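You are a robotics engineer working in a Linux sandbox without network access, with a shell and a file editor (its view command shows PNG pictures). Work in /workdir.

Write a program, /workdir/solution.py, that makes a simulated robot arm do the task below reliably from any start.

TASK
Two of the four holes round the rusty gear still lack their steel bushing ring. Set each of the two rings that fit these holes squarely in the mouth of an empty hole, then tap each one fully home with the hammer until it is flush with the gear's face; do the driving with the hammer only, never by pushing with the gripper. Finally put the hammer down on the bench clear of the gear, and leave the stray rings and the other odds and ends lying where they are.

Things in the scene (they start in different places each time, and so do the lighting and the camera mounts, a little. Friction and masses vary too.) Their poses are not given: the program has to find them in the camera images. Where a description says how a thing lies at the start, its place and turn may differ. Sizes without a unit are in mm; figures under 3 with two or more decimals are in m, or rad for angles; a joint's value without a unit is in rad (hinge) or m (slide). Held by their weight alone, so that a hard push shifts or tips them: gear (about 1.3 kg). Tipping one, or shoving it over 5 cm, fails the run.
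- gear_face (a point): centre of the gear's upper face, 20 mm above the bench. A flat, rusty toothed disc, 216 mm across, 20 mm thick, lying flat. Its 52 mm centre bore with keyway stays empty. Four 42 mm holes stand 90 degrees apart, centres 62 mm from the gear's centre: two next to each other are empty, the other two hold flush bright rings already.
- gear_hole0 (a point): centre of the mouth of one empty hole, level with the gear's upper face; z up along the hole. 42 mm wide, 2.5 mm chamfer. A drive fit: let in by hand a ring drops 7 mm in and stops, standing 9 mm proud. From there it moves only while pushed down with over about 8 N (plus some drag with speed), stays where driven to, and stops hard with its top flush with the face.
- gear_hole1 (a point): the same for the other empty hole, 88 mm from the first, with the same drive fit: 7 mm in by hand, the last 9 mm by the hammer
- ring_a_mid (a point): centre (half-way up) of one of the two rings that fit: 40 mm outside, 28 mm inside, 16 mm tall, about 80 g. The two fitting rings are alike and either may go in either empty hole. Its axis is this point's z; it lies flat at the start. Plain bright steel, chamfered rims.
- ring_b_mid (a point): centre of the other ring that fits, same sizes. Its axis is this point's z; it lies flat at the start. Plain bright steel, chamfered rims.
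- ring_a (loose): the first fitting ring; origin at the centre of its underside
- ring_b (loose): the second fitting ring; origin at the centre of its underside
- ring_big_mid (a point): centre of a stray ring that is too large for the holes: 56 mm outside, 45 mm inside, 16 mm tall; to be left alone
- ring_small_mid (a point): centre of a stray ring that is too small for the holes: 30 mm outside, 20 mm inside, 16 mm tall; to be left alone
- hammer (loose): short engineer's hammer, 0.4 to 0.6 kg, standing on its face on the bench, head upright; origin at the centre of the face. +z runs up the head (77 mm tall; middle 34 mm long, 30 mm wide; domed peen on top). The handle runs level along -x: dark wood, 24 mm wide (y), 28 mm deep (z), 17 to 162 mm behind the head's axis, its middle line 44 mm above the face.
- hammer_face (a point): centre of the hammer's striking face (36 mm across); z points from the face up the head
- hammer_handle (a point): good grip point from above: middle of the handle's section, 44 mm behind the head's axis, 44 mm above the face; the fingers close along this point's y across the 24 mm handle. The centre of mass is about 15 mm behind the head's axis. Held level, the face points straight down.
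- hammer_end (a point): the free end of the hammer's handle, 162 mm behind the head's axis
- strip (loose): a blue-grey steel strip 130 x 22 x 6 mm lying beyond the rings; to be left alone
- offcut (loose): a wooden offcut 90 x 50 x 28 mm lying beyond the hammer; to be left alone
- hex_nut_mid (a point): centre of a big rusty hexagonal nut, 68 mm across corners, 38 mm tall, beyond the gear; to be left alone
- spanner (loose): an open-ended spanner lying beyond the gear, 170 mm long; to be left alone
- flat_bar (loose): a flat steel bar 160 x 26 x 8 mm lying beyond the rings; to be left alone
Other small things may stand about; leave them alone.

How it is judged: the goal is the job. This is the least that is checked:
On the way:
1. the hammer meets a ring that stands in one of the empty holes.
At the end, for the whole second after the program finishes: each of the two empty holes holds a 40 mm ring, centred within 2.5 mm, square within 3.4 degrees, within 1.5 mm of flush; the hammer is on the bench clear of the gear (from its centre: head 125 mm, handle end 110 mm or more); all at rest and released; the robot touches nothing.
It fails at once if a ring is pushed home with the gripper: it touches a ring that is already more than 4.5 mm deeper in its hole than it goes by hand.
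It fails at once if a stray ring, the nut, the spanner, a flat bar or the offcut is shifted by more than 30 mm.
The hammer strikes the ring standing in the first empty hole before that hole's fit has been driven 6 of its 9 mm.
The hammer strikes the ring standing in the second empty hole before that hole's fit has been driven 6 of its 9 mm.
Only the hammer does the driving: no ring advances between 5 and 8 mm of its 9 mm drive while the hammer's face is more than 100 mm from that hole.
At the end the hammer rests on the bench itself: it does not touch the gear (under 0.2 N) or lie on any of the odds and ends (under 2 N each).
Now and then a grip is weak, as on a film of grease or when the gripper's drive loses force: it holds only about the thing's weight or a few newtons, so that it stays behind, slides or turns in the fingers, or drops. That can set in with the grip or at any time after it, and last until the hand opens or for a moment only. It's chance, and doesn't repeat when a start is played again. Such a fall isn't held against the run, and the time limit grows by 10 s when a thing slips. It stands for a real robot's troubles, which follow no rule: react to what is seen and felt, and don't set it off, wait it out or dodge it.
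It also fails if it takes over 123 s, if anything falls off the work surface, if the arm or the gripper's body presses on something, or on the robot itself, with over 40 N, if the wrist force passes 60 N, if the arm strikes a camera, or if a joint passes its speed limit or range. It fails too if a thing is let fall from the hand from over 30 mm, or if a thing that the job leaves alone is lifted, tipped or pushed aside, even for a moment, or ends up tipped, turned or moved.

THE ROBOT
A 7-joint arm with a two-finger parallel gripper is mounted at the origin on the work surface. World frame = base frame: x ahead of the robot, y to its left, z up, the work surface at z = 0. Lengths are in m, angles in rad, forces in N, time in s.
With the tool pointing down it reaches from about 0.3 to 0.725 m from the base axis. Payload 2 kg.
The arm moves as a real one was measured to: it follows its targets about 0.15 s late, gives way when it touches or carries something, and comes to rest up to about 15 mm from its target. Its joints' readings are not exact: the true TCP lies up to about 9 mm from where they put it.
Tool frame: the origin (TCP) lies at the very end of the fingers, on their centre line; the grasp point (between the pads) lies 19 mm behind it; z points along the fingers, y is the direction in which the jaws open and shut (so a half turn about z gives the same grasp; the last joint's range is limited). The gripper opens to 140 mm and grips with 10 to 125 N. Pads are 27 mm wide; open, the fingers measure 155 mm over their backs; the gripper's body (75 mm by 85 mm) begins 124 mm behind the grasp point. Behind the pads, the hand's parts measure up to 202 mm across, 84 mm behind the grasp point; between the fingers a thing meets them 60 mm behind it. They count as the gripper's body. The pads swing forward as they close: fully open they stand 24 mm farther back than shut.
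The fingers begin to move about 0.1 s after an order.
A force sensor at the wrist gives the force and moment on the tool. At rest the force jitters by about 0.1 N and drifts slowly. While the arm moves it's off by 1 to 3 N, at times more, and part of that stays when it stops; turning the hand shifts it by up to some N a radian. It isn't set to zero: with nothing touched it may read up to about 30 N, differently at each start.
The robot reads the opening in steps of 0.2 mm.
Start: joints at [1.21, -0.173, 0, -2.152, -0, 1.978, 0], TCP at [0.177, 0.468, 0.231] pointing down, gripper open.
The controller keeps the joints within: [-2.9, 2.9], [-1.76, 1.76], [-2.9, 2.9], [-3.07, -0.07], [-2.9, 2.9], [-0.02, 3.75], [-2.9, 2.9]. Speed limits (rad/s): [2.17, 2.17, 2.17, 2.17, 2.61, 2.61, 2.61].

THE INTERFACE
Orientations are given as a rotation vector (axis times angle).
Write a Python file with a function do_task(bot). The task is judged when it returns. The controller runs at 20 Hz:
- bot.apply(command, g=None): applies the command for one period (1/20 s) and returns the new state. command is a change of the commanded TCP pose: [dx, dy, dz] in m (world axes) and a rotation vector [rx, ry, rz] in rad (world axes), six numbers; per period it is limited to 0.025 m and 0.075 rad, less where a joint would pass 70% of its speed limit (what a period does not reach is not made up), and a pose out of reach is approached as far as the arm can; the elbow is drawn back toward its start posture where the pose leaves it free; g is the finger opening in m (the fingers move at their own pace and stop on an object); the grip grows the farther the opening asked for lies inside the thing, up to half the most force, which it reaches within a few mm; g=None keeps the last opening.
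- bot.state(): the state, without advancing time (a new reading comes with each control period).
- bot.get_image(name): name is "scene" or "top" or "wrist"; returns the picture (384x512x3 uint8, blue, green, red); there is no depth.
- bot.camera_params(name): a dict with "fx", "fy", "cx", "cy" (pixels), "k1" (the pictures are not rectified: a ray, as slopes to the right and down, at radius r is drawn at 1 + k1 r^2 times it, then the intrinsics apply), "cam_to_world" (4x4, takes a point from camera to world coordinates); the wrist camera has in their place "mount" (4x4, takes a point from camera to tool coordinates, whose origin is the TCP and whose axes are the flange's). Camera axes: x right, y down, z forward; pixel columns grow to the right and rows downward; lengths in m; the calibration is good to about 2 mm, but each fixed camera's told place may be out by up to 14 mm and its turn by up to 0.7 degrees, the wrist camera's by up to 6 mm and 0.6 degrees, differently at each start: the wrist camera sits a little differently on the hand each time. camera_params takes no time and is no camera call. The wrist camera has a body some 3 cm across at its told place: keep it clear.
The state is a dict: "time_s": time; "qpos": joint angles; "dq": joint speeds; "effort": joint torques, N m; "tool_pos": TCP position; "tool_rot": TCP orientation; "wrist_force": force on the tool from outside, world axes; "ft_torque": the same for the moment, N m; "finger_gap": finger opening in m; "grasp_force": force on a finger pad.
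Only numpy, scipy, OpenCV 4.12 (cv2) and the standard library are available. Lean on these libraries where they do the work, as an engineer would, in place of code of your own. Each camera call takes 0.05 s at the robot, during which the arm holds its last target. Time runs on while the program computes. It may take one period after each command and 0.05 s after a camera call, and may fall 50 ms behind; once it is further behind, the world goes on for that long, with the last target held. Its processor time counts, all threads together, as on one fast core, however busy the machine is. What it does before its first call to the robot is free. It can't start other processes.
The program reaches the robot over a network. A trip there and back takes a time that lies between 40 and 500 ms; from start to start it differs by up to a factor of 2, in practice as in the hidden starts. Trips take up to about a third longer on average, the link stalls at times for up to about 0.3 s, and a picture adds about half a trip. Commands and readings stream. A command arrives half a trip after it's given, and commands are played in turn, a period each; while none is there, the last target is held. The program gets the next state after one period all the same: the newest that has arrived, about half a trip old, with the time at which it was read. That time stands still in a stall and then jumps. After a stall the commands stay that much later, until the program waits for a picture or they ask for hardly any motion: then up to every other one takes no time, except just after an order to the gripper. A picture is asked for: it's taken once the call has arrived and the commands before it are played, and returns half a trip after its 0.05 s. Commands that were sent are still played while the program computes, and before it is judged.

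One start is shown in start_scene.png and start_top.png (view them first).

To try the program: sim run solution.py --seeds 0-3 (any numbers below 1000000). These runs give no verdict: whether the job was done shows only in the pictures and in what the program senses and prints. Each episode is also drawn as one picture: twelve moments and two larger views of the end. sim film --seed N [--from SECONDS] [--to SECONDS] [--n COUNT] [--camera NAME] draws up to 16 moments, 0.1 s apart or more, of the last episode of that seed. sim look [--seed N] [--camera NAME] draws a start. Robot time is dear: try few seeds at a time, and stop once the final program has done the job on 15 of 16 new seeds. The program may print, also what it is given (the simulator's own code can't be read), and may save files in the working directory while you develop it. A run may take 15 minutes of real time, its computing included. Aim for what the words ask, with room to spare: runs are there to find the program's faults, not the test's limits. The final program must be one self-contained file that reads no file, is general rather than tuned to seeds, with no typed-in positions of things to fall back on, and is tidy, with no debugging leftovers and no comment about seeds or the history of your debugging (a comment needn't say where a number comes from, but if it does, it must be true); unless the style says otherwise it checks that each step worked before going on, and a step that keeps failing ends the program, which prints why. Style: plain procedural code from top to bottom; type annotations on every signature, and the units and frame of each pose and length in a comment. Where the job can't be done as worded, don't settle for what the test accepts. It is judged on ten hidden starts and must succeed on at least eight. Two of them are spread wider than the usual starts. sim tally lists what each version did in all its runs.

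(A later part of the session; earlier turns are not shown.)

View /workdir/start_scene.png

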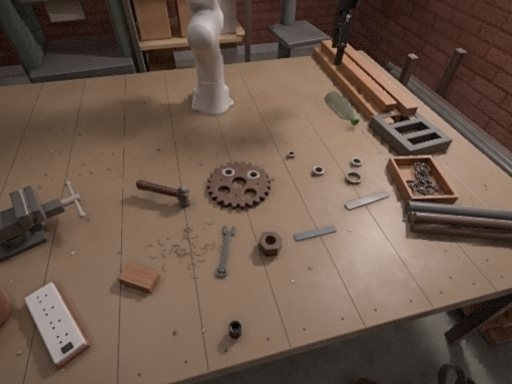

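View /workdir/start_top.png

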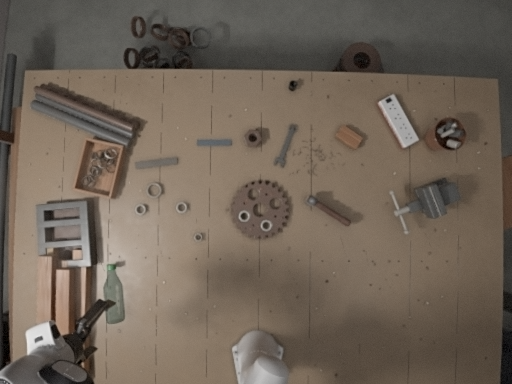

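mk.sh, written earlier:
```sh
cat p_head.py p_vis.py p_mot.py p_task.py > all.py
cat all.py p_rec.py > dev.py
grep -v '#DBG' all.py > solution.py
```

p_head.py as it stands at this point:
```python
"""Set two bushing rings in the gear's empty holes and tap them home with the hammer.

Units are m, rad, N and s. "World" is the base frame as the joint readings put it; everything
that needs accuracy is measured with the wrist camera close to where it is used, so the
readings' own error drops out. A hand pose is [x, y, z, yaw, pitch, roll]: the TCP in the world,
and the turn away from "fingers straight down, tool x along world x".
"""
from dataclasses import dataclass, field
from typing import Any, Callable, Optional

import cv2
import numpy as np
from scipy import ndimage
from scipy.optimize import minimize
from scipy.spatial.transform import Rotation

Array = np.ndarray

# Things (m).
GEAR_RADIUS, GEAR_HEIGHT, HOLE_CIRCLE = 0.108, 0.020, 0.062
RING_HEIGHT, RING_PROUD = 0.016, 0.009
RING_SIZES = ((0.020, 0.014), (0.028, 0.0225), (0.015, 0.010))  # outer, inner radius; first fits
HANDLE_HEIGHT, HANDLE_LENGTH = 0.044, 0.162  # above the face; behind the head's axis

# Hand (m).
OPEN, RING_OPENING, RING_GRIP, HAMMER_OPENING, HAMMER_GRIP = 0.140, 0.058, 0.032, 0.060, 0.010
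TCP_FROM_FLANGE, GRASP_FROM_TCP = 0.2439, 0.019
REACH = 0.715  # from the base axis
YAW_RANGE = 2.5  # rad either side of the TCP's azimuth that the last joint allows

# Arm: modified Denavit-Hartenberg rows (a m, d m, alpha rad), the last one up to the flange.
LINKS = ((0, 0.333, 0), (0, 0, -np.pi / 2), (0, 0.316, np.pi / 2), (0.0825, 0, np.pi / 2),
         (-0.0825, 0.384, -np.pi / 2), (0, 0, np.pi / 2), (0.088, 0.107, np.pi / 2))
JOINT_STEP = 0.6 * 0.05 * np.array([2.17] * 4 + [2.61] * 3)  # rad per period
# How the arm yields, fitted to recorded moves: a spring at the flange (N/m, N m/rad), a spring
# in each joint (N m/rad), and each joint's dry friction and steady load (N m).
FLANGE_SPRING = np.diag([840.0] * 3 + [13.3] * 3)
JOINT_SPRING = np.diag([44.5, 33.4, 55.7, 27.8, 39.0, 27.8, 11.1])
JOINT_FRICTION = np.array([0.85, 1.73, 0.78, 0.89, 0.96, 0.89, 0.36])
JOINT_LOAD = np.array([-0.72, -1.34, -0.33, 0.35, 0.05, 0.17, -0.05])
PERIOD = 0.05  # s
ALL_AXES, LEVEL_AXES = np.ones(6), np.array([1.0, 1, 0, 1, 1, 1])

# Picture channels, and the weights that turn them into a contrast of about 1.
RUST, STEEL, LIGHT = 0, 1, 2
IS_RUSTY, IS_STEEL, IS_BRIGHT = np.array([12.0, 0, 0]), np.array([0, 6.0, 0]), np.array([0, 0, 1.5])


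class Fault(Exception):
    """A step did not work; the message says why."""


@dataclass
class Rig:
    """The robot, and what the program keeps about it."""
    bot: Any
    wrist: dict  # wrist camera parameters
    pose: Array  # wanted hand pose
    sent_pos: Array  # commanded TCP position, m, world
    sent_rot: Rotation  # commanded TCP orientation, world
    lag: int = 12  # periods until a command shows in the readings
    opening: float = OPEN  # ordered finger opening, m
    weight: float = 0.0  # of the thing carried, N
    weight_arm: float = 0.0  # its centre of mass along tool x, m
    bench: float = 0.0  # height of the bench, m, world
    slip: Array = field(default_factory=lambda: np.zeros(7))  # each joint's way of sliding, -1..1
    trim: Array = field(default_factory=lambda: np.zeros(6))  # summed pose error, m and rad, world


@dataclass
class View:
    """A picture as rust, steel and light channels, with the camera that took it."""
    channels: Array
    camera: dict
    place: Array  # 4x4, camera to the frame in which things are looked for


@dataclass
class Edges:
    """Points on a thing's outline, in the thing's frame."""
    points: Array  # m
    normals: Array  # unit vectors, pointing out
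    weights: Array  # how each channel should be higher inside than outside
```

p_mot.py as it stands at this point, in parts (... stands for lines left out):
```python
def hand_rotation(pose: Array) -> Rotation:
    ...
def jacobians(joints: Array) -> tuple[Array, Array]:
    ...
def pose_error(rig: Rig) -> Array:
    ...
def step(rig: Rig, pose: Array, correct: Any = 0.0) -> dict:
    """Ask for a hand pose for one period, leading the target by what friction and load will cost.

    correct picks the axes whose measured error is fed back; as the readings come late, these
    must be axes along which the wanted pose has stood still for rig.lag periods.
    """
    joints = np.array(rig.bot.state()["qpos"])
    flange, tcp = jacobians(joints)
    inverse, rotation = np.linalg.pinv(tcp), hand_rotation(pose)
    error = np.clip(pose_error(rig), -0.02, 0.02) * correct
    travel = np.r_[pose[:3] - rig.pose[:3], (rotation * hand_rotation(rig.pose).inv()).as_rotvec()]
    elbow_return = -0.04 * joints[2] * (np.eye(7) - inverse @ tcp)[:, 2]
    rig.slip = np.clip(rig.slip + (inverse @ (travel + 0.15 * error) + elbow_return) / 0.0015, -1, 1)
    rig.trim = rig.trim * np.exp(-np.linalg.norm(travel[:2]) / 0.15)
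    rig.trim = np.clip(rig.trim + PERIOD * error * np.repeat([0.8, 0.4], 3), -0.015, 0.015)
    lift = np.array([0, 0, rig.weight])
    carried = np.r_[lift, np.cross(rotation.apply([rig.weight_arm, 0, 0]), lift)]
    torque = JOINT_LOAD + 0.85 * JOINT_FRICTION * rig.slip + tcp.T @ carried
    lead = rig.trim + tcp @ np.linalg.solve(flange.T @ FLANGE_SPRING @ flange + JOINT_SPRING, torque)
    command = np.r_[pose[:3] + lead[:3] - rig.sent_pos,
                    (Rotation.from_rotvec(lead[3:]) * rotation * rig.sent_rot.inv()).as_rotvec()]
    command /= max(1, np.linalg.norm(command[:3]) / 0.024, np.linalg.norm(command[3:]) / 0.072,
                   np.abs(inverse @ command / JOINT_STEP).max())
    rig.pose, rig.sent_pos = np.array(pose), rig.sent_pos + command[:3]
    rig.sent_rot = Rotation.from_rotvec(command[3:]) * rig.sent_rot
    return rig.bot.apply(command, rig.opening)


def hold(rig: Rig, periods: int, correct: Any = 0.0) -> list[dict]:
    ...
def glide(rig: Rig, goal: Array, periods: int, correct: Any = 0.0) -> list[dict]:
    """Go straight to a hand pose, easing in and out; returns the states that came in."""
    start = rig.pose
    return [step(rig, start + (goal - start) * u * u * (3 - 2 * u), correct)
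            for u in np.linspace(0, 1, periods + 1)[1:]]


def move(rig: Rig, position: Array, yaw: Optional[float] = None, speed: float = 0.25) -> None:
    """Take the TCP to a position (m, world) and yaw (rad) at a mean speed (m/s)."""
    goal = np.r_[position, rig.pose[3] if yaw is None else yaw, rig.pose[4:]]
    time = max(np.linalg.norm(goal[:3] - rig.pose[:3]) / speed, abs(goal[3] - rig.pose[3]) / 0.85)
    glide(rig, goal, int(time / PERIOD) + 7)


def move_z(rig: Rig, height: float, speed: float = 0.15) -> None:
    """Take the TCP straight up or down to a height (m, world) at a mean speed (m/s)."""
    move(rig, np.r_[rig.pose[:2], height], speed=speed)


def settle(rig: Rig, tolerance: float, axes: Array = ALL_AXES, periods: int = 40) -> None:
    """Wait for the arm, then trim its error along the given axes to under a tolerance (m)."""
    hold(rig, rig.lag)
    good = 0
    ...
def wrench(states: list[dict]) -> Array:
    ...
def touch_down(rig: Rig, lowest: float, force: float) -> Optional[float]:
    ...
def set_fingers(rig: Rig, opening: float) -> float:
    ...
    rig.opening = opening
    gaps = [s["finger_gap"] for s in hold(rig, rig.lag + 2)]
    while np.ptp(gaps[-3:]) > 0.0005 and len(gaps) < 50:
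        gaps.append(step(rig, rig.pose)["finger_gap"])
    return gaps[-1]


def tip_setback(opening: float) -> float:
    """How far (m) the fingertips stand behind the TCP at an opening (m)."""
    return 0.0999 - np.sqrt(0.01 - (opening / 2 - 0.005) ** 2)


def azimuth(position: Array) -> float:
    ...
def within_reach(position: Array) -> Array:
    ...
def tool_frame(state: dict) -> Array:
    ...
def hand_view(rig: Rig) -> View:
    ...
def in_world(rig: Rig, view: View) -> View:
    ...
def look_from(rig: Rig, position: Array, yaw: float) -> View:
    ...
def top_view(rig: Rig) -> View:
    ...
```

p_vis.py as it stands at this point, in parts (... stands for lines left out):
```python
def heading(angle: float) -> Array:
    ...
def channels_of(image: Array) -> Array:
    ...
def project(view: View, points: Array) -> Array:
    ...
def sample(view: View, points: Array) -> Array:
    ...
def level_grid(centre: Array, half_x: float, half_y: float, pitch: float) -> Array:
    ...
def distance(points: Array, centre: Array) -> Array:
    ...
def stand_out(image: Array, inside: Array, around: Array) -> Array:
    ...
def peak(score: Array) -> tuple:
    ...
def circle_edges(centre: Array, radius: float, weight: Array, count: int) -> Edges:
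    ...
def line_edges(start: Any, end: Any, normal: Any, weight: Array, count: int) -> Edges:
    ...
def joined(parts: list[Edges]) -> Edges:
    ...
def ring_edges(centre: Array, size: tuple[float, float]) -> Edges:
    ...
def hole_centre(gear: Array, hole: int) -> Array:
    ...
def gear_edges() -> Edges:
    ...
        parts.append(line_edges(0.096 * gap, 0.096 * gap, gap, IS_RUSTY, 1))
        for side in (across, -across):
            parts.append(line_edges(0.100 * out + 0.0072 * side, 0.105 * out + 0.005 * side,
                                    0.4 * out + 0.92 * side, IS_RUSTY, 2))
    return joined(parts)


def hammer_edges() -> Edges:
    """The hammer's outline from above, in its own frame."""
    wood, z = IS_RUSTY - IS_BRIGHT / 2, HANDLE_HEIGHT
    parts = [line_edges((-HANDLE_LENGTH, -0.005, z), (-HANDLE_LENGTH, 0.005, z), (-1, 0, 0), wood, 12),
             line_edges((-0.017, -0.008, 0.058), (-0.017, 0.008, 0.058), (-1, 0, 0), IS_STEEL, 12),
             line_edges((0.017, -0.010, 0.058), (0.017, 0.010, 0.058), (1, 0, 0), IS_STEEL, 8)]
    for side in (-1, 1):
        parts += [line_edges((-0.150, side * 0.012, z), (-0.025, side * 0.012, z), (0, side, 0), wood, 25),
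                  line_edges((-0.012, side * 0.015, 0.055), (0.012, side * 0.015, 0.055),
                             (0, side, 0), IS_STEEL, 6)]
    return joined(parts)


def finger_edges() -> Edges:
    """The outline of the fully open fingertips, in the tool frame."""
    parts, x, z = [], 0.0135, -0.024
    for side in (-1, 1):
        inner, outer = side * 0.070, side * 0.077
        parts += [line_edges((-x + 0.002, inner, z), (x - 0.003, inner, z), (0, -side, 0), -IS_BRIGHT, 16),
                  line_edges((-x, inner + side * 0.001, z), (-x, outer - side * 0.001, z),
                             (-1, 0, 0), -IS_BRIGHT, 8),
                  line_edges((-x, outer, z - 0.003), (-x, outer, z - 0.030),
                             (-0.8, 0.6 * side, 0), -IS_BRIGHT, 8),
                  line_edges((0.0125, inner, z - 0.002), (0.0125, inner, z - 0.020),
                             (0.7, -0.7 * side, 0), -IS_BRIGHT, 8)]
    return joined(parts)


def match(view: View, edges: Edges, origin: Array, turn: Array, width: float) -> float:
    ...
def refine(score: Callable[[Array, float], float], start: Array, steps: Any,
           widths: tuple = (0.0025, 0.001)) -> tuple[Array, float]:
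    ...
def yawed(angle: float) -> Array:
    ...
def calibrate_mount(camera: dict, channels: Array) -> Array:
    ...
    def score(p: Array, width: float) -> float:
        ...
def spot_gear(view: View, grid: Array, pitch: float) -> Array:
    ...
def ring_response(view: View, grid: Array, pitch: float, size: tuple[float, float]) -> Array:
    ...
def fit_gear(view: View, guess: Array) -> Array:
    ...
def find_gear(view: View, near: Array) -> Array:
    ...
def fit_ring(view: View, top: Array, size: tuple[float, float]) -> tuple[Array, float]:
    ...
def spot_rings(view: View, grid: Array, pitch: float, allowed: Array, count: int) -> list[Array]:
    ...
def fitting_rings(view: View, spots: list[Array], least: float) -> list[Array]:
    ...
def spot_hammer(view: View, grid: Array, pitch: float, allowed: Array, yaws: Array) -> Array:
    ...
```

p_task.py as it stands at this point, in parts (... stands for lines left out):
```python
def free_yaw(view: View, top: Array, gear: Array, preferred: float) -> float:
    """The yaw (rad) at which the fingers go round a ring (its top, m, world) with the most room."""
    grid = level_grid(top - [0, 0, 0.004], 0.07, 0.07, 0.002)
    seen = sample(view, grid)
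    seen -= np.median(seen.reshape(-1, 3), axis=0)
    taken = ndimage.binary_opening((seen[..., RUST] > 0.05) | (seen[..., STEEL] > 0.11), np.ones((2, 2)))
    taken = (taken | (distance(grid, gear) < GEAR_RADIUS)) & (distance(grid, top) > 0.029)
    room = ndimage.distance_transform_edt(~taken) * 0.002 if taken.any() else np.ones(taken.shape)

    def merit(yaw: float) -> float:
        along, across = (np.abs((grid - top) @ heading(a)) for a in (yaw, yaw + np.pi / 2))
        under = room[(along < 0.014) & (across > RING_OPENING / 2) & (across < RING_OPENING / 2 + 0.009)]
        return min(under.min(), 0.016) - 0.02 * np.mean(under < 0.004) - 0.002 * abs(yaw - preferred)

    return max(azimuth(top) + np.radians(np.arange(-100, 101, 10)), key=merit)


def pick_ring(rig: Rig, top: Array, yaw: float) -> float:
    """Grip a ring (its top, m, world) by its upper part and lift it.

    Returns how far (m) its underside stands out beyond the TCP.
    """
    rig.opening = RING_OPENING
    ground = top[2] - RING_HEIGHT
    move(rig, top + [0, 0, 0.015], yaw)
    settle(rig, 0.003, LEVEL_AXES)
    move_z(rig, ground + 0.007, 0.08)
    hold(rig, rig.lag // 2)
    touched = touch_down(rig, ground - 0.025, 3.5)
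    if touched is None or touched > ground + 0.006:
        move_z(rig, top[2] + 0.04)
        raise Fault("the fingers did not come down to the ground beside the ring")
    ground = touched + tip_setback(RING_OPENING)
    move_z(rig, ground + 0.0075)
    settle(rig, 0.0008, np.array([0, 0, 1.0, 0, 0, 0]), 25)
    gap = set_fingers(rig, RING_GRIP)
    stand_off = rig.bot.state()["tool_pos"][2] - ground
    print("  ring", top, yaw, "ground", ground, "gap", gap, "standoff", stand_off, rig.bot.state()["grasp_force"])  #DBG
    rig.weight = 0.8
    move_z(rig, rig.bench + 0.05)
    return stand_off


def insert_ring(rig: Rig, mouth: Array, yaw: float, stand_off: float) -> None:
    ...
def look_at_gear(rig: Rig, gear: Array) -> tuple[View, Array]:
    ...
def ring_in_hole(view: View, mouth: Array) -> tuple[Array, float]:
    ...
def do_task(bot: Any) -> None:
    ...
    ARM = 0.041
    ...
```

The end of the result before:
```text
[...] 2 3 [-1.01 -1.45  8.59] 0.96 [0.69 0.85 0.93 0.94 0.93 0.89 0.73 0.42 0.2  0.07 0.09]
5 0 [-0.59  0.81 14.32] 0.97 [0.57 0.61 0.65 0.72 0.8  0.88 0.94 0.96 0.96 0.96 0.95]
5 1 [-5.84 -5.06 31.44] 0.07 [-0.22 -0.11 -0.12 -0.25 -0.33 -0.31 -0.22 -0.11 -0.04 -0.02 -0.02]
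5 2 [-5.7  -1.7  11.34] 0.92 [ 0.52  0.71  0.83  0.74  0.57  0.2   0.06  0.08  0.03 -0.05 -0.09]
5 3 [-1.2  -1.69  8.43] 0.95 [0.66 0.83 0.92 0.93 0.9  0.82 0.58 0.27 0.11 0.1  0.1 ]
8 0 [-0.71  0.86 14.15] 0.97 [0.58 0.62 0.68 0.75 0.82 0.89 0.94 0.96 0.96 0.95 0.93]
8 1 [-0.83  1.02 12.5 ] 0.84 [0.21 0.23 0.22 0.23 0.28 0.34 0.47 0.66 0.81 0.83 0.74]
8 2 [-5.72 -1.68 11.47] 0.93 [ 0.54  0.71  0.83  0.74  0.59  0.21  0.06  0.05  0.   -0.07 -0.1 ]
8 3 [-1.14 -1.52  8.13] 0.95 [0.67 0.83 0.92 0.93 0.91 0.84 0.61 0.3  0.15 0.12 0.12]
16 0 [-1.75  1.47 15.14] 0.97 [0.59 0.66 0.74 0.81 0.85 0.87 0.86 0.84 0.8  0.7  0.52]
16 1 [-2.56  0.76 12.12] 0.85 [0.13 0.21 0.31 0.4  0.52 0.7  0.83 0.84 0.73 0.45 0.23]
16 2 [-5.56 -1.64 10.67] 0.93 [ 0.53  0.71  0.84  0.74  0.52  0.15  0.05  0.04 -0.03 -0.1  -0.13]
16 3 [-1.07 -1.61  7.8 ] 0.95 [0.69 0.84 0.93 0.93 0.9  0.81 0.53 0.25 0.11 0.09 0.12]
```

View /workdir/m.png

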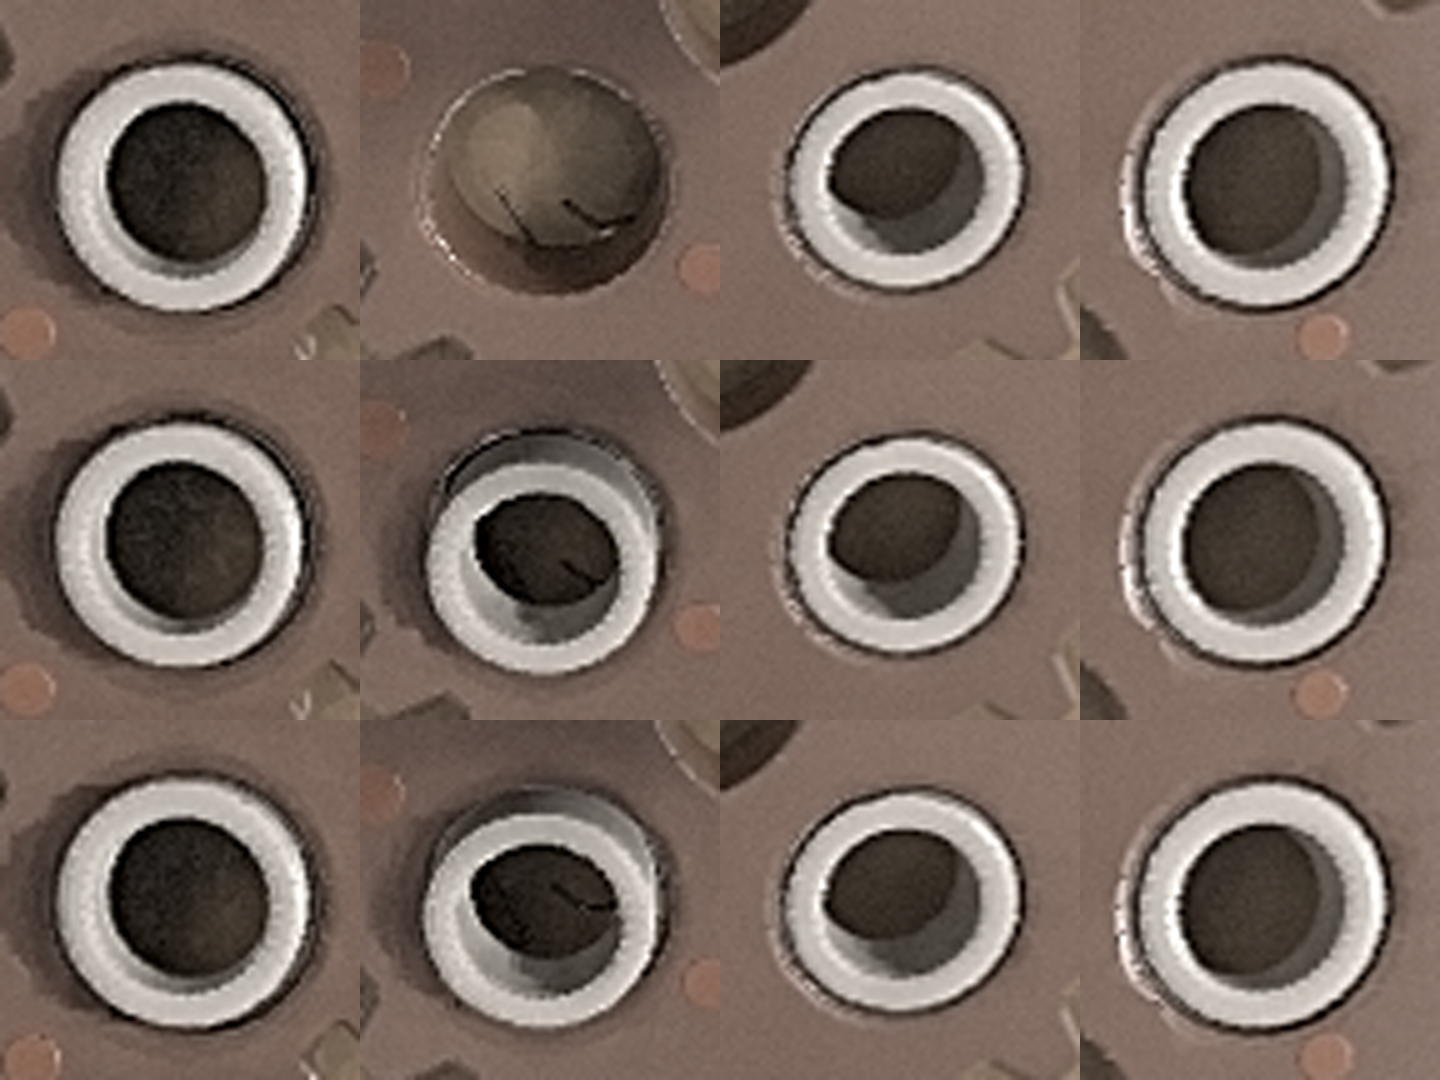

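```bash
cd /workdir; python - <<'E'
s=open('p_head.py').read()
s=s.replace("[840.0] * 3 + [13.3] * 3","[800.0] * 3 + [15.0] * 3").replace("[44.5, 33.4, 55.7, 27.8, 39.0, 27.8, 11.1]","[41.0, 31.0, 51.0, 26.0, 36.0, 26.0, 10.0]")
s=s.replace("[0.85, 1.73, 0.78, 0.89, 0.96, 0.89, 0.36]","[0.95, 1.72, 0.73, 0.78, 0.94, 0.88, 0.37]").replace("[-0.72, -1.34, -0.33, 0.35, 0.05, 0.17, -0.05]","[-0.38, -1.32, -0.28, 0.49, 0.05, 0.19, -0.05]")
s=s.replace("0.058, 0.032,","0.058, 0.034,")
s=s.replace("# above the face; behind the head's axis\n","# above the face; behind the head's axis\nGRIP_FROM_HEAD = 0.041  # where the handle is held, behind the head's axis\n")
s=s.replace('''@dataclass
class Rig:''','''class Slip(Fault):
    """The thing in the hand has been lost or is no longer held as it was gripped."""


@dataclass
class Rig:''')
s=s.replace("    weight: float = 0.0 ","    least_grip: float = 0.0  # pad force under which the grip counts as lost, N\n    weight: float = 0.0 ")
s=s.replace("slip: Array","sliding: Array")
open('p_head.py','w').write(s)
s=open('p_mot.py').read()
s=s.replace("rig.slip","rig.sliding").replace("0.85 * JOINT_FRICTION","0.9 * JOINT_FRICTION")
s=s.replace('''    return rig.bot.apply(command, rig.opening)
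''','''    state = rig.bot.apply(command, rig.opening)
    if max(before["grasp_force"], state["grasp_force"]) < rig.least_grip:
        raise Slip(f"the grip fell to {state['grasp_force']:.0f} N")
    return state
''').replace('''    joints = np.array(rig.bot.state()["qpos"])
''','''    before = rig.bot.state()
    joints = np.array(before["qpos"])
''')
s=s.replace('''def move(rig: Rig, position: Array, yaw: Optional[float] = None, speed: float = 0.25) -> None:
    """Take the TCP to a position (m, world) and yaw (rad) at a mean speed (m/s)."""
    goal = np.r_[position, rig.pose[3] if yaw is None else yaw, rig.pose[4:]]
    time = max(np.linalg.norm(goal[:3] - rig.pose[:3]) / speed, abs(goal[3] - rig.pose[3]) / 0.85)
    glide(rig, goal, int(time / PERIOD) + 7)


def move_z(rig: Rig, height: float, speed: float = 0.15) -> None:
    """Take the TCP straight up or down to a height (m, world) at a mean speed (m/s)."""
    move(rig, np.r_[rig.pose[:2], height], speed=speed)
''','''def move(rig: Rig, position: Array, yaw: float, speed: float = 0.27, tilt: Any = (0, 0)) -> None:
    """Take the TCP to a position (m, world), yaw and pitch and roll (rad) at a mean speed (m/s)."""
    goal = np.r_[position, yaw, tilt]
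    way = goal - rig.pose
    time = max(np.linalg.norm(way[:3]) / speed, abs(way[3]) / 0.85, np.linalg.norm(way[4:]) / 0.6)
    glide(rig, goal, int(time / PERIOD) + 7)


def move_z(rig: Rig, height: float, speed: float = 0.15) -> None:
    """Take the TCP straight up or down to a height (m, world) at a mean speed (m/s)."""
    move(rig, np.r_[rig.pose[:2], height], rig.pose[3], speed, rig.pose[4:])
''')
s=s.replace('''def tip_setback''','''def release(rig: Rig, opening: float) -> None:
    """Let go of the thing in the hand by opening the fingers (m)."""
    rig.least_grip = rig.weight = 0.0
    set_fingers(rig, opening)


def tip_setback''')
open('p_mot.py','w').write(s)
s=open('p_vis.py').read()
a=s.index('def hammer_edges');b=s.index('def finger_edges')
s=s[:a]+'''def hammer_edges(upright: bool) -> Edges:
    """The outline from above of the hammer, standing or on its side.

    The origin is where the handle's middle line meets the head's axis; the axes are the hammer's.
    """
    wood = IS_RUSTY - IS_BRIGHT / 2
    across, half = (np.array([0, 1.0, 0]), 0.012) if upright else (np.array([0, 0, 1.0]), 0.014)
    x, top = np.array([1.0, 0, 0]), np.array([0, 0, 0.014 * upright])

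    def cross_edge(middle: Array, normal: Array, weight: Array) -> Edges:
        return line_edges(middle - 0.007 * across, middle + 0.007 * across, normal, weight, 10)

    parts = [cross_edge(-HANDLE_LENGTH * x, -x, wood), cross_edge(top - 0.017 * x, -x, IS_STEEL),
             cross_edge(top + 0.017 * x, x, IS_STEEL)]
    for side in (across, -across):
        parts.append(line_edges(half * side - 0.125 * x, half * side - 0.025 * x, side, wood, 20))
        parts.append(line_edges((half + 0.0015) * side - 0.152 * x, (half + 0.0015) * side - 0.136 * x,
                                side, wood, 5))
    if upright:
        parts += [line_edges(0.015 * side + 0.8 * top - 0.012 * x, 0.015 * side + 0.8 * top + 0.012 * x,
                             side, IS_STEEL, 6) for side in (across, -across)]
    else:
        parts += [line_edges((-0.012, 0, -HANDLE_HEIGHT), (0.012, 0, -HANDLE_HEIGHT), -across, IS_STEEL, 8),
                  line_edges((-0.003, 0, 0.033), (0.003, 0, 0.033), across, IS_STEEL, 3)]
        parts += [line_edges(0.018 * end - 0.042 * across, 0.018 * end - 0.033 * across, end, IS_STEEL, 4)
                  for end in (x, -x)]
    return joined(parts)


'''+s[b:]
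open('p_vis.py','w').write(s)
E
cat > p_task.py <<'E'


# ---------------------------------------------------------------- survey

def start(bot: Any) -> Rig:
    """The record of a robot that stands at its start."""
    state = bot.state()
    rotation = Rotation.from_rotvec(state["tool_rot"])
    pose = np.r_[state["tool_pos"], azimuth(rotation.apply([1, 0, 0])), 0, 0]
    return Rig(bot, dict(bot.camera_params("wrist")), pose, pose[:3], rotation)


def bench_grid(height: float, pitch: float, gear: Optional[Array] = None) -> tuple[Array, Array]:
    """A level grid (m, world) over the bench, and which of it is about in reach and off the gear."""
    grid = level_grid(np.array([0.45, 0, height]), 0.45, 0.75, pitch)
    radius = distance(grid, np.zeros(2))
    allowed = (radius > 0.25) & (radius < REACH + 0.08)
    return grid, allowed if gear is None else allowed & (distance(grid, gear) > GEAR_RADIUS + 0.008)


def rings_from_above(view: View, gear: Array) -> list[Array]:
    """Where (m, world) the overhead picture shows fitting rings off the gear, likeliest first."""
    grid, allowed = bench_grid(RING_HEIGHT, 0.003, gear)
    return fitting_rings(view, spot_rings(view, grid, 0.003, allowed, 8), 0.12)


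def hammer_from_above(view: View, gear: Optional[Array]) -> Array:
    """Rough [x, y, yaw] (m, rad, world) of the hammer in the overhead picture."""
    grid, allowed = bench_grid(HANDLE_HEIGHT, 0.005, gear)
    return spot_hammer(view, grid, 0.005, allowed, np.radians(np.arange(0, 360, 12)))


def survey(rig: Rig) -> tuple[Array, list[Array], Array]:
    """Measure the link's delay and the wrist camera's mount, and find the things.

    Returns the gear ([x, y, z of its face, yaw]), rough ring places and the hammer's rough
    [x, y, yaw], all in m and rad, world.
    """
    first = hand_view(rig)
    asked = rig.bot.state()["time_s"]
    above = top_view(rig)
    trip = (rig.bot.state()["time_s"] - asked - PERIOD) / 1.5
    rig.lag = round((np.clip(trip, 0.15, 0.5) + 0.28) / PERIOD)
    near = spot_gear(above, bench_grid(GEAR_HEIGHT, 0.003)[0], 0.003)
    rings, hammer = rings_from_above(above, near), hammer_from_above(above, near)
    view = look_from(rig, near + [0, 0, 0.05], azimuth(near))
    rig.wrist["mount"] = calibrate_mount(rig.wrist, (first.channels + view.channels) / 2)
    gear = find_gear(in_world(rig, view), near)
    rig.bench = gear[2] - GEAR_HEIGHT
    shift = np.r_[(gear[:3] - near)[:2], 0]
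    print("survey", trip, gear, rig.wrist["mount"][:3, 3], shift, rings, hammer)  #DBG
    return gear, [ring + shift for ring in rings], hammer + shift


def look_at_gear(rig: Rig, gear: Array, back: float = 0.0) -> tuple[View, Array]:
    """A wrist picture from back (m) short of the gear, and the gear's pose (m, rad, world) anew."""
    yaw = azimuth(gear)
    view = look_from(rig, within_reach(gear[:3] + [0, 0, 0.045]) - back * heading(yaw), yaw)
    return view, fit_gear(view, gear)


# ---------------------------------------------------------------- rings

def free_yaw(view: View, top: Array, gear: Array) -> float:
    """The yaw (rad) at which the fingers go round a ring (its top, m, world) with the most room."""
    grid = level_grid(top - [0, 0, 0.004], 0.07, 0.07, 0.002)
    seen = sample(view, grid)
    seen -= np.median(seen.reshape(-1, 3), axis=0)
    taken = seen[..., STEEL] > 0.11
    if distance(top, gear) > GEAR_RADIUS:
        taken |= (seen[..., RUST] > 0.05) | (distance(grid, gear) < GEAR_RADIUS)
    taken = ndimage.binary_opening(taken, np.ones((2, 2))) & (distance(grid, top) > 0.028)
    room = ndimage.distance_transform_edt(~taken) * 0.002 if taken.any() else np.ones(taken.shape)

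    def merit(turn: float) -> float:
        along, across = (np.abs((grid - top) @ heading(azimuth(top) + turn + a)) for a in (0, np.pi / 2))
        under = room[(along < 0.014) & (np.abs(across - RING_OPENING / 2 - 0.004) < 0.0045)]
        return min(under.min(), 0.014) - 0.02 * np.mean(under < 0.004) - 0.002 * abs(turn)

    return azimuth(top) + max(np.radians(np.arange(-90, 91, 10)), key=merit)


def find_ring(rig: Rig, spots: list[Array], gear: Array) -> tuple[View, Array]:
    """Look at the spots (m, world) in turn, using them up, for a fitting ring on the bench.

    When they run out the overhead camera is asked for more. Returns the wrist picture and the
    centre of the ring's top (m, world).
    """
    for fresh_spots in (False, True):
        if fresh_spots:
            look_from(rig, np.array([0.25, -0.2, 0.2]), -0.7)
            spots += rings_from_above(top_view(rig), gear)[:3]
        while spots:
            spot = spots.pop(0)
            view = look_from(rig, np.r_[spot[:2], rig.bench + 0.09], azimuth(spot))
            grid = level_grid(np.r_[spot[:2], rig.bench + RING_HEIGHT], 0.1, 0.1, 0.002)
            off_gear = distance(grid, gear) > GEAR_RADIUS
            rings = fitting_rings(view, spot_rings(view, grid, 0.002, off_gear, 4), 0.5)
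            rings.sort(key=lambda ring: distance(ring, spot))
            if rings:
                spots[:] = rings[1:] + [s for s in spots if all(distance(s, r) > 0.025 for r in rings)]
                if distance(rings[0], spot) < 0.035:
                    return view, rings[0]
                spots.insert(0, rings[0])
    raise Fault("no fitting ring can be seen lying on the bench")


def pick_ring(rig: Rig, top: Array, yaw: float, feel_ground: bool) -> float:
    """Grip a ring (its top, m, world) by its upper part and lift it.

    Returns how far (m) its underside stands out beyond the TCP.
    """
    rig.opening = RING_OPENING
    ground = top[2] - RING_HEIGHT
    move(rig, np.r_[top[:2], max(top[2] + 0.015, rig.pose[2] - 0.06)], yaw)
    settle(rig, 0.0025, LEVEL_AXES)
    if feel_ground:
        move_z(rig, ground + 0.006, 0.07)
        hold(rig, rig.lag // 2, LEVEL_AXES)
        touched = touch_down(rig, ground - 0.025, 3.5)
        if touched is None or touched > ground + 0.005:
            move_z(rig, top[2] + 0.04)
            raise Fault("the fingers did not come down to the bench beside the ring")
        ground = touched + tip_setback(RING_OPENING)
    move_z(rig, ground + 0.007, 0.07)
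    settle(rig, 0.001, np.array([0, 0, 1.0, 0, 0, 0]), 20)
    gap = set_fingers(rig, RING_GRIP)
    stand_off = rig.bot.state()["tool_pos"][2] - ground
    print("  ring", top, yaw, "ground", ground - rig.bench, "gap", gap, "standoff", stand_off, rig.bot.state()["grasp_force"])  #DBG
    rig.weight, rig.weight_arm, rig.least_grip = 0.8, 0.0, 0.5
    move_z(rig, ground + 0.045 if feel_ground else top[2] + 0.02)
    return stand_off


def insert_ring(rig: Rig, mouth: Array, yaw: float, stand_off: float) -> None:
    """Lower the held ring into a hole's mouth (m, world) and let it drop the last bit to its seat."""
    move(rig, np.r_[mouth[:2], mouth[2] + 0.036], yaw)
    move_z(rig, mouth[2] + stand_off + 0.007)
    hold(rig, 4)
    top, quality = fit_ring(hand_view(rig), np.array([0, 0, stand_off - RING_HEIGHT]), RING_SIZES[0])
    print("  held", top, quality, rig.bot.state()["finger_gap"], pose_error(rig))  #DBG
    along = top[0] if quality > 0.3 else 0.0  # the jaws centre the ring the other way
    move(rig, np.r_[(mouth - along * heading(yaw))[:2], rig.pose[2]], yaw)
    settle(rig, 0.0008, LEVEL_AXES, 30)
    free = wrench(hold(rig, 1))  #DBG
    print("  over", pose_error(rig), rig.bot.state()["time_s"])  #DBG
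    glide(rig, np.r_[rig.pose[:2], mouth[2] + stand_off - 0.005, rig.pose[3:]], 16, LEVEL_AXES)
    states = hold(rig, 6)
    release(rig, 0.054)
    print("  in", pose_error(rig))  #DBG
    move_z(rig, mouth[2] + 0.03)


def nudge_ring(rig: Rig, top: Array, mouth: Array) -> None:
    """Centre a ring (its top, m, world) that hangs on the rim of a hole's mouth, so it drops in."""
    turn = (azimuth(top - mouth) - azimuth(mouth)) % np.pi - np.pi / 2
    rig.opening = RING_OPENING + 2 * distance(top, mouth)
    move(rig, mouth + [0, 0, 0.03], azimuth(mouth) + turn)
    move_z(rig, mouth[2] + 0.004, 0.05)
    settle(rig, 0.001)
    for opening in np.linspace(rig.opening, 0.0405, 15):
        rig.opening = opening
        step(rig, rig.pose)
    hold(rig, 8)
    set_fingers(rig, 0.054)
    move_z(rig, mouth[2] + 0.03)


def rings_on_gear(view: View, gear: Array) -> tuple[list[int], list[Array]]:
    """Which of the holes 0 and 1 hold a ring, and the tops (m, world) of other rings on the gear."""
    filled, tops = [], [hole_centre(gear, hole) for hole in (2, 3)]
    for hole in (0, 1):
        seat = hole_centre(gear, hole) + [0, 0, RING_PROUD]
        top, quality = fit_ring(view, seat, RING_SIZES[0])
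        print("  seat", hole, top - seat, quality)  #DBG
        if quality > 0.55 and distance(top, seat) < 0.0022:
            filled.append(hole)
            tops.append(seat)
    grid = level_grid(gear[:3] + [0, 0, RING_HEIGHT], 0.15, 0.15, 0.002)
    allowed = distance(grid, gear) < GEAR_RADIUS
    for top in tops:
        eye = view.place[:3, 3]
        allowed &= distance(grid, eye + (top - eye) * (grid[0, 0, 2] - eye[2]) / (top[2] - eye[2])) > 0.008
    return filled, fitting_rings(view, spot_rings(view, grid, 0.002, allowed, 3), 0.5)


def set_rings(rig: Rig, gear: Array, spots: list[Array]) -> Array:
    """Stand a ring in each empty hole; returns the gear's latest pose (m, rad, world)."""
    filled, loose, view, why = [], [], None, ""
    for _ in range(6):
        empty = [hole_centre(gear, hole) for hole in (0, 1) if hole not in filled]
        mouth = min(empty, key=lambda m: distance(m, loose[0]) if loose else -distance(m, np.zeros(2)))
        hung = bool(loose) and distance(loose[0], mouth) < 0.013
        if loose:
            top = loose.pop(0)
        else:
            view, top = find_ring(rig, spots, gear)
        try:
            why = "the ring does not stand squarely in its hole"
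            if hung:
                nudge_ring(rig, top, mouth)
            else:
                on_bench = distance(top, gear) > GEAR_RADIUS
                stand_off = pick_ring(rig, top, free_yaw(view, top, gear), on_bench)
                insert_ring(rig, mouth, azimuth(gear), stand_off)
        except Fault as fault:
            why, lost_at = str(fault), np.array(rig.bot.state()["tool_pos"])
            print(f"Setting a ring: {why}; looking for it again.")
            release(rig, RING_OPENING)
            move_z(rig, rig.bench + 0.07)
            spots.insert(0, lost_at)
            if distance(lost_at, gear) > GEAR_RADIUS + 0.07:
                continue
        view, gear = look_at_gear(rig, gear)
        filled, loose = rings_on_gear(view, gear)
        print("gear", gear, filled, loose, rig.bot.state()["time_s"])  #DBG
        if len(filled) == 2:
            return gear
    raise Fault(why)


# ---------------------------------------------------------------- hammer

def hammer_rotation(hammer: Array) -> Array:
    """3x3 turn of a hammer pose.

    That is [x, y, z, yaw, pitch, roll] (m, rad): where the handle's middle line meets the head's
    axis, and the turn away from standing with the head towards x.
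    """
    return Rotation.from_euler("ZYX", hammer[3:]).as_matrix()


def hand_yaw(yaw: float, position: Array) -> tuple[float, int]:
    """Hand yaw (rad) for a hammer's yaw at a position (m, world), and the head's side on tool x."""
    turn = (yaw - azimuth(position) + np.pi) % (2 * np.pi) - np.pi
    if abs(turn) < YAW_RANGE:
        return azimuth(position) + turn, 1
    return azimuth(position) + turn - np.sign(turn) * np.pi, -1


def find_standing_hammer(rig: Rig, near: Array, gear: Array) -> Optional[Array]:
    """Pose (world) of the hammer if it stands on the bench about [x, y, yaw] (m, rad, world)."""
    middle = np.r_[near[:2], rig.bench + 0.13] - 0.05 * heading(near[2])
    move_z(rig, middle[2] - 0.02)
    view = look_from(rig, middle, hand_yaw(near[2], middle)[0])
    height = rig.bench + HANDLE_HEIGHT
    grid = level_grid(np.r_[middle[:2], height], 0.16, 0.16, 0.003)
    rough = spot_hammer(view, grid, 0.003, distance(grid, gear) > GEAR_RADIUS + 0.005,
                        near[2] + np.radians(np.arange(-15, 16, 5)))
    edges = hammer_edges(True)
    found, quality = refine(lambda p, w: match(view, edges, np.r_[p[:2], height], yawed(p[2]), w),
                            rough, (0.003, 0.003, 0.03), (0.005, 0.003, 0.002))
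    print("hammer", found, quality, rig.bot.state()["time_s"])  #DBG
    return np.r_[found[:2], height, found[2], 0, 0] if quality > 0.5 else None


def hammer_in_hand(rig: Rig, side: int) -> tuple[Array, float]:
    """The held hammer's slide along tool x (m) and head-down turn (rad), and how well it shows."""
    view, edges = hand_view(rig), hammer_edges(True)
    upside_down = np.diag([side, -side, -1.0])

    def score(p: Array, width: float) -> float:
        turn = upside_down @ cv2.Rodrigues(np.array([0, p[1], 0]))[0]
        origin = np.array([0, 0, -GRASP_FROM_TCP]) + turn[:, 0] * (GRIP_FROM_HEAD + p[0])
        return match(view, edges, origin, turn, width)

    starts = [np.array([slide, pitch]) for slide in (-0.006, 0, 0.006) for pitch in np.arange(-0.4, 0.9, 0.1)]
    return refine(score, max(starts, key=lambda p: score(p, 0.003)), (0.002, 0.04), (0.003, 0.0015))


def grip_hammer(rig: Rig, hammer: Array) -> tuple[Array, int]:
    """Grip the hammer at a pose (world), lift it and level it.

    Returns the centre of its face (m, tool frame) and the head's side on tool x.
    """
    turn = hammer_rotation(hammer)
    grip = hammer[:3] + turn @ [-GRIP_FROM_HEAD, 0, -GRASP_FROM_TCP]
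    yaw, side = hand_yaw(hammer[3], grip)
    tilt = (side * hammer[4], 0)
    rig.opening = HAMMER_OPENING
    move(rig, grip + 0.07 * turn[:, 2], yaw, tilt=tilt)
    hold(rig, 4)
    move(rig, grip, yaw, 0.1, tilt)
    settle(rig, 0.002, periods=25)
    gap = set_fingers(rig, HAMMER_GRIP)
    face = np.linalg.inv(tool_frame(rig.bot.state())) @ np.r_[hammer[:3] - HANDLE_HEIGHT * turn[:, 2], 1]
    print("grip", gap, rig.bot.state()["grasp_force"], face, side, rig.bot.state()["time_s"])  #DBG
    print("  inhand", hammer_in_hand(rig, side))  #DBG
    rig.weight, rig.weight_arm, rig.least_grip = 5.0, side * (GRIP_FROM_HEAD - 0.015), 30.0
    move_z(rig, max(grip[2] + 0.025, rig.bench + 0.075), 0.07)
    return np.array([face[0], 0, face[2]]), side


def drive_ring(rig: Rig, mouth: Array, yaw: float, face: Array, side: int) -> None:
    """Tap the ring in a hole's mouth (m, world) home with the hammer's face (m, tool frame)."""
    flush = mouth - hand_rotation(np.r_[0, 0, 0, yaw, 0, 0]).apply(face)
    move(rig, flush + [0, 0, RING_PROUD + 0.016], yaw, 0.18)
    settle(rig, 0.0015)
    print("  inhand", hammer_in_hand(rig, side))  #DBG
    free = wrench(hold(rig, 3))
    print("over", pose_error(rig), rig.bot.state()["time_s"])  #DBG
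    level = flush[2] + RING_PROUD
    for _ in range(6):
        states = glide(rig, np.r_[flush[:2], level - 0.008, rig.pose[3:]], 7) + hold(rig, 2)
        states += glide(rig, np.r_[flush[:2], level + 0.013, rig.pose[3:]], 7) + hold(rig, rig.lag - 5)
        low = min(states, key=lambda s: s["tool_pos"][2])
        level = min(level, low["tool_pos"][2])
        print("  tap", low["tool_pos"] - flush, np.array([s["wrist_force"][2] - free[2] for s in states if s["tool_pos"][2] < level + 0.002]).round(0), wrench(states[-2:]) - free)  #DBG
    print("  inhand", hammer_in_hand(rig, side))  #DBG
    move_z(rig, flush[2] + RING_PROUD + 0.016)


def put_hammer_down(rig: Rig, home: Array, face: Array, side: int) -> None:
    """Stand the held hammer (its face, m, tool frame) on the bench at a hammer pose (world)."""
    yaw = home[3] + (side - 1) * np.pi / 2
    yaw = azimuth(home) + (yaw - azimuth(home) + np.pi) % (2 * np.pi) - np.pi
    down = np.r_[home[:2], rig.bench] - hand_rotation(np.r_[0, 0, 0, yaw, 0, 0]).apply(face)
    move(rig, np.r_[down[:2], rig.pose[2]], yaw, 0.2)
    move_z(rig, down[2] + 0.007, 0.1)
    hold(rig, rig.lag - 3)
    touched = touch_down(rig, down[2] - 0.02, 3.0)
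    print("down", touched, down, rig.bot.state()["time_s"])  #DBG
    rig.weight = 0.0
    move_z(rig, rig.bot.state()["tool_pos"][2])
    release(rig, HAMMER_OPENING)
    move_z(rig, rig.bench + 0.11)


def ring_heights(rig: Rig, gear: Array) -> tuple[Array, list[float]]:
    """The gear's pose (m, rad, world), and how proud (m) the rings in holes 0 and 1 stand."""
    move(rig, np.r_[within_reach(gear[:3])[:2], rig.pose[2]], azimuth(gear))
    looks = [look_at_gear(rig, gear, back) for back in (0.08, -0.01)]
    edges, heights = circle_edges(np.zeros(3), 0.020, IS_BRIGHT + IS_STEEL / 2, 48), []
    for hole in range(4):
        def score(p: Array, width: float) -> float:
            return np.mean([match(view, edges, hole_centre(seen, hole) + p, np.eye(3), width) for view, seen in looks])
        starts = [np.array([0, 0, z]) for z in np.arange(0, 0.011, 0.002)]
        found, quality = refine(score, max(starts, key=lambda p: score(p, 0.0015)), (0.001, 0.001, 0.002), (0.0015, 0.001))
        print("final", hole, found, quality)  #DBG
        heights.append(found[2])
    return looks[-1][1], heights


def do_task(bot: Any) -> None:
    np.set_printoptions(precision=4, suppress=True, linewidth=160)  #DBG
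    rig = start(bot)
    gear, spots, near = survey(rig)
    gear = set_rings(rig, gear, spots)
    hammer = find_standing_hammer(rig, near, gear)
    face, side = grip_hammer(rig, hammer)
    yaw = azimuth(gear) + (0 if side == 1 else np.sign(rig.pose[3] - azimuth(gear)) * 1.7)
    for hole in (0, 1):
        drive_ring(rig, hole_centre(gear, hole), yaw, face, side)
    put_hammer_down(rig, hammer, face, side)
    print(ring_heights(rig, gear))
E
sh mk.sh; sim run dev.py --seeds 0,3
```

```text
seed 0: ran (77.89 s, 0.54 s of it while the program computed)
  peaks (forces smoothed over 0.04 s; joint_speed as a share of its limit): {'wrist_N': 14.47, 'joint_speed': 0.47}
  printed:
    d/r_68459.pkl
    survey 0.18333333333333332 [ 0.6828 -0.1331  0.0223  3.2607] [-0.0733  0.0163 -0.2205] [-0.0012 -0.0071  0.    ] [array([0.4551, 0.4243, 0.016 ]), array([0.5871, 0.3101, 0.016 ]), array([0.0965, 0.6667, 0.016 ]), array([0.073, 0.671, 0.016]), array([0.3207, 0.6526, 0.016 ])] [ 0.3768 -0.1927  2.5133]
      ring [0.4564 0.418  0.0183] 0.7415155051217232 ground 0.0010115263184147794 gap 0.035739 standoff 0.0073024279150536026 47.6566695983594
      held [-0.0026 -0.0001 -0.0087] 0.688030058857985 0.035739 [ 0.0009  0.0003  0.0026  0.0013 -0.001  -0.0004]
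      over [ 0.0004 -0.0006 -0.0002  0.0003  0.0017 -0.0016] 19.225
      in [ 0.0004  0.0001 -0.0002  0.0001 -0.002  -0.0005]
      seat 0 [ 0.0062 -0.0022  0.    ] 0.08715487553843386
      seat 1 [0.0008 0.0003 0.    ] 0.8417921066248932
    gear [ 0.684  -0.1329  0.0224  3.2605] [1] [] 22.7167
      ring [0.5882 0.303  0.0183] 0.47569209530966416 ground 0.0012732424006117737 gap 0.035739 standoff 0.00732163650441155 47.16812645900063
      held [-0.0029 -0.0001 -0.0087] 0.6596327095213466 0.035739 [ 0.0009  0.001   0.0023  0.0042 -0.0016 -0.0019]
      over [-0.0001 -0.0007 -0.0006 -0.0004  0.0028 -0.0014] 36.275
      in [ 0.0005  0.0003 -0.0007 -0.0003 -0.0022 -0.0001]
      seat 0 [ 0.0001 -0.0001  0.    ] 0.9865350455262849
      seat 1 [0.0008 0.0003 0.    ] 0.8323190563626525
    gear [ 0.6839 -0.1329  0.0228  3.2608] [0, 1] [] 39.7667
    hammer [ 0.3819 -0.2098  2.5586] 0.7445522242467668 42.55
    grip 0.021736000000000002 61.50858521461487 [-0.0417  0.0009  0.0268  1.    ] -1 45.9083
      inhand (array([0.0058, 0.0542]), np.float64(0.3987750344611701))
      inhand (array([0.004, 0.128]), np.float64(0.4225705937566203))
    over [ 0.0005 -0.      0.0002  0.001  -0.0024 -0.0014] 50.2833
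      tap [-0.0031  0.0007  0.0033] [ 5.  5.  5.  4.  1. -1.] [ 0.2883  0.1914 -0.6309 -0.0169  0.0103  0.0056]
      tap [-0.0033  0.0005 -0.0009] [15.  6.  5.  4.  0.] [-0.2791  0.4686 -0.774  -0.0043  0.0136 -0.008 ]
      tap [-0.0033  0.     -0.0015] [28. 11. 11. 11.  8.  3. -0.] [-0.3221 -0.6584 -1.0439 -0.0025  0.0255 -0.0019]
      tap [-0.003  -0.0006 -0.0013] [16. 12. 12. 12.  8.  3.  0.] [ 0.1744 -0.009  -0.6174 -0.0116  0.0232  0.0036]
      tap [-0.0031 -0.001  -0.0012] [15. 11. 10. 11.  8.  3.  0.] [-0.2651 -0.3043 -1.0034 -0.0079  0.0386  0.0094]
      tap [-0.0032 -0.0013 -0.0012] [16. 10.  9. 10.  8.  3. -1.] [-0.4453 -0.2449 -1.6804 -0.005   0.0408 -0.    ]
      inhand (array([0.0043, 0.1088]), np.float64(0.4474936319161217))
      inhand (array([0.006 , 0.0005]), np.float64(0.47924467206599414))
    over [ 0.0005 -0.0003  0.0001 -0.0009 -0.0019  0.0005] 59.3583
      tap [-0.0028  0.0011  0.0035] [ 5.  5.  4.  1. -0.] [ 1.0055  0.0723 -0.5626 -0.0196 -0.0146  0.0009]
      tap [-0.0029  0.0009 -0.0008] [ 6. 11.  5.  4.  3. -1.] [ 0.3136  0.3858 -1.0298 -0.0188  0.0122  0.0002]
      tap [-0.0029  0.0005 -0.0015] [18.  8.  8.  8.  8.  4.  0.] [ 0.2252 -0.1608 -0.5945 -0.0144  0.0345 -0.001 ]
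      tap [-0.0028  0.0005 -0.0016] [29.  9.  9. 10.  9.  4.  0.] [-0.0456 -0.0377 -1.441  -0.03    0.0413 -0.0048]
      tap [-0.0029 -0.0001 -0.0015] [18.  9.  9.  9.  9.  4.  0.] [-0.6313  0.1236 -0.3972 -0.0017  0.0316 -0.0132]
      tap [-0.0029 -0.0002 -0.0015] [18. 10.  9.  9.  9.  4.  1.] [ 0.1099 -0.2194 -0.3041 -0.0008  0.0356  0.007 ]
      inhand (array([ 0.0112, -0.1626]), np.float64(0.473325929163981))
    down 0.028492689306542474 [ 0.4167 -0.2327  0.0291] 70.0833
    final 0 [ 0.0015  0.001  -0.0006] 0.930422443646318
    final 1 [0.0012 0.     0.0001] 0.844305422078569
    final 2 [-0.0012  0.0002  0.0017] 0.7106375282359987
    final 3 [-0.0003 -0.0001  0.0007] 0.9377237150515
    (array([ 0.6839, -0.1328,  0.022 ,  3.2615]), [np.float64(-0.0006140058937230599), np.float64(0.00012968969471277602), np.float64(0.0017193843277840918), np.float64(0.0007058798206992786)])
seed 3: ran (64.53 s, 0.54 s of it while the program computed)
  peaks (forces smoothed over 0.04 s; joint_speed as a share of its limit): {'wrist_N': 12.62, 'joint_speed': 0.35}
  printed:
    d/r_87567.pkl
    survey 0.2388666666666667 [0.5009 0.0128 0.0218 0.5287] [-0.0696  0.0154 -0.2192] [0.0059 0.0038 0.    ] [array([0.4286, 0.1967, 0.016 ]), array([0.42  , 0.2794, 0.016 ]), array([0.0475, 0.6638, 0.016 ])] [ 0.4325 -0.3484  1.4661]
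      ring [0.4364 0.2007 0.0178] 0.43112873081341746 ground 0.000813843871008274 gap 0.035739 standoff 0.007149214969580205 47.45348177617416
      held [-0.0027  0.0017 -0.0089] 0.6478658583170828 0.035739 [ 0.0003  0.0007  0.0024  0.0015 -0.0008 -0.0022]
      over [-0.0004 -0.0006 -0.0004 -0.0019  0.0027 -0.0011] 15.9167
      in [ 0.0001  0.0004  0.0003  0.0003 -0.0024  0.0001]
      seat 0 [-0.0002 -0.0008  0.    ] 0.9404602567785102
      seat 1 [0.0082 0.0009 0.    ] 0.07995230557391708
    gear [0.5015 0.0133 0.0218 0.5314] [0] [array([0.5511, 0.0424, 0.0378])] 19.6083
      ring [0.5511 0.0424 0.0378] 0.07685621234467095 ground 0.020009371254775234 gap 0.034067 standoff 0.009450338253936916 0.0
    Setting a ring: the grip fell to 0 N; looking for it again.
      seat 0 [-0.0008  0.0007  0.    ] 0.9405093282078775
      seat 1 [0.0053 0.0013 0.    ] 0.14525313522763253
    gear [0.5014 0.0133 0.0216 0.5293] [0] [] 26.5833
      ring [0.428  0.2847 0.0178] 0.5870030657426862 ground 0.0009245279251984297 gap 0.035739 standoff 0.007198975510135191 45.40385730300363
      held [-0.0023  0.0018 -0.0088] 0.6318684083781406 0.035739 [ 0.0006  0.0002  0.0026 -0.0006 -0.0013 -0.0098]
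      over [ 0.     -0.0006  0.0001 -0.002   0.0005  0.0003] 40.4083
      in [ 0.0007  0.0008 -0.0003  0.0009 -0.0022  0.002 ]
      seat 0 [-0.0007  0.0009  0.    ] 0.9394746442854659
      seat 1 [-0.0004 -0.0022  0.    ] 0.9741504119322272
    gear [0.5013 0.0133 0.0214 0.5281] [0] [array([0.4687, 0.0628, 0.0374])] 44.05
      seat 0 [-0.0008  0.0007  0.    ] 0.9448238485692276
      seat 1 [-0.0002 -0.0025  0.    ] 0.9756708122411171
    gear [0.5011 0.0135 0.0217 0.5305] [0] [array([0.4686, 0.0626, 0.0377])] 50.975
      seat 0 [-0.0008  0.0007  0.    ] 0.9420685127879547
      seat 1 [-0.0001 -0.0025  0.    ] 0.9748709649036112
    gear [0.5011 0.0136 0.0216 0.5308] [0] [array([0.4686, 0.0626, 0.0376])] 56.925
      seat 0 [-0.0008  0.0008  0.    ] 0.9448085894663087
      seat 1 [-0.0002 -0.0025  0.    ] 0.974874432318079
    gear [0.5012 0.0136 0.0215 0.531 ] [0] [array([0.4686, 0.0627, 0.0375])] 63.1167
    Traceback (most recent call last):
      File "/workdir/dev.py", line 910, in do_task
        try: _do(b)
             ~~~^^^
      File "/workdir/dev.py", line 888, in do_task
        gear = set_rings(rig, gear, spots)
      File "/workdir/dev.py", line 759, in set_rings
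        raise Fault(why)
    program.Fault: the ring does not stand squarely in its hole
seed 0 drawn, picture: /workdir/pics/film_7_0.png
seed 3 drawn, picture: /workdir/pics/film_7_3.png
2 run
```

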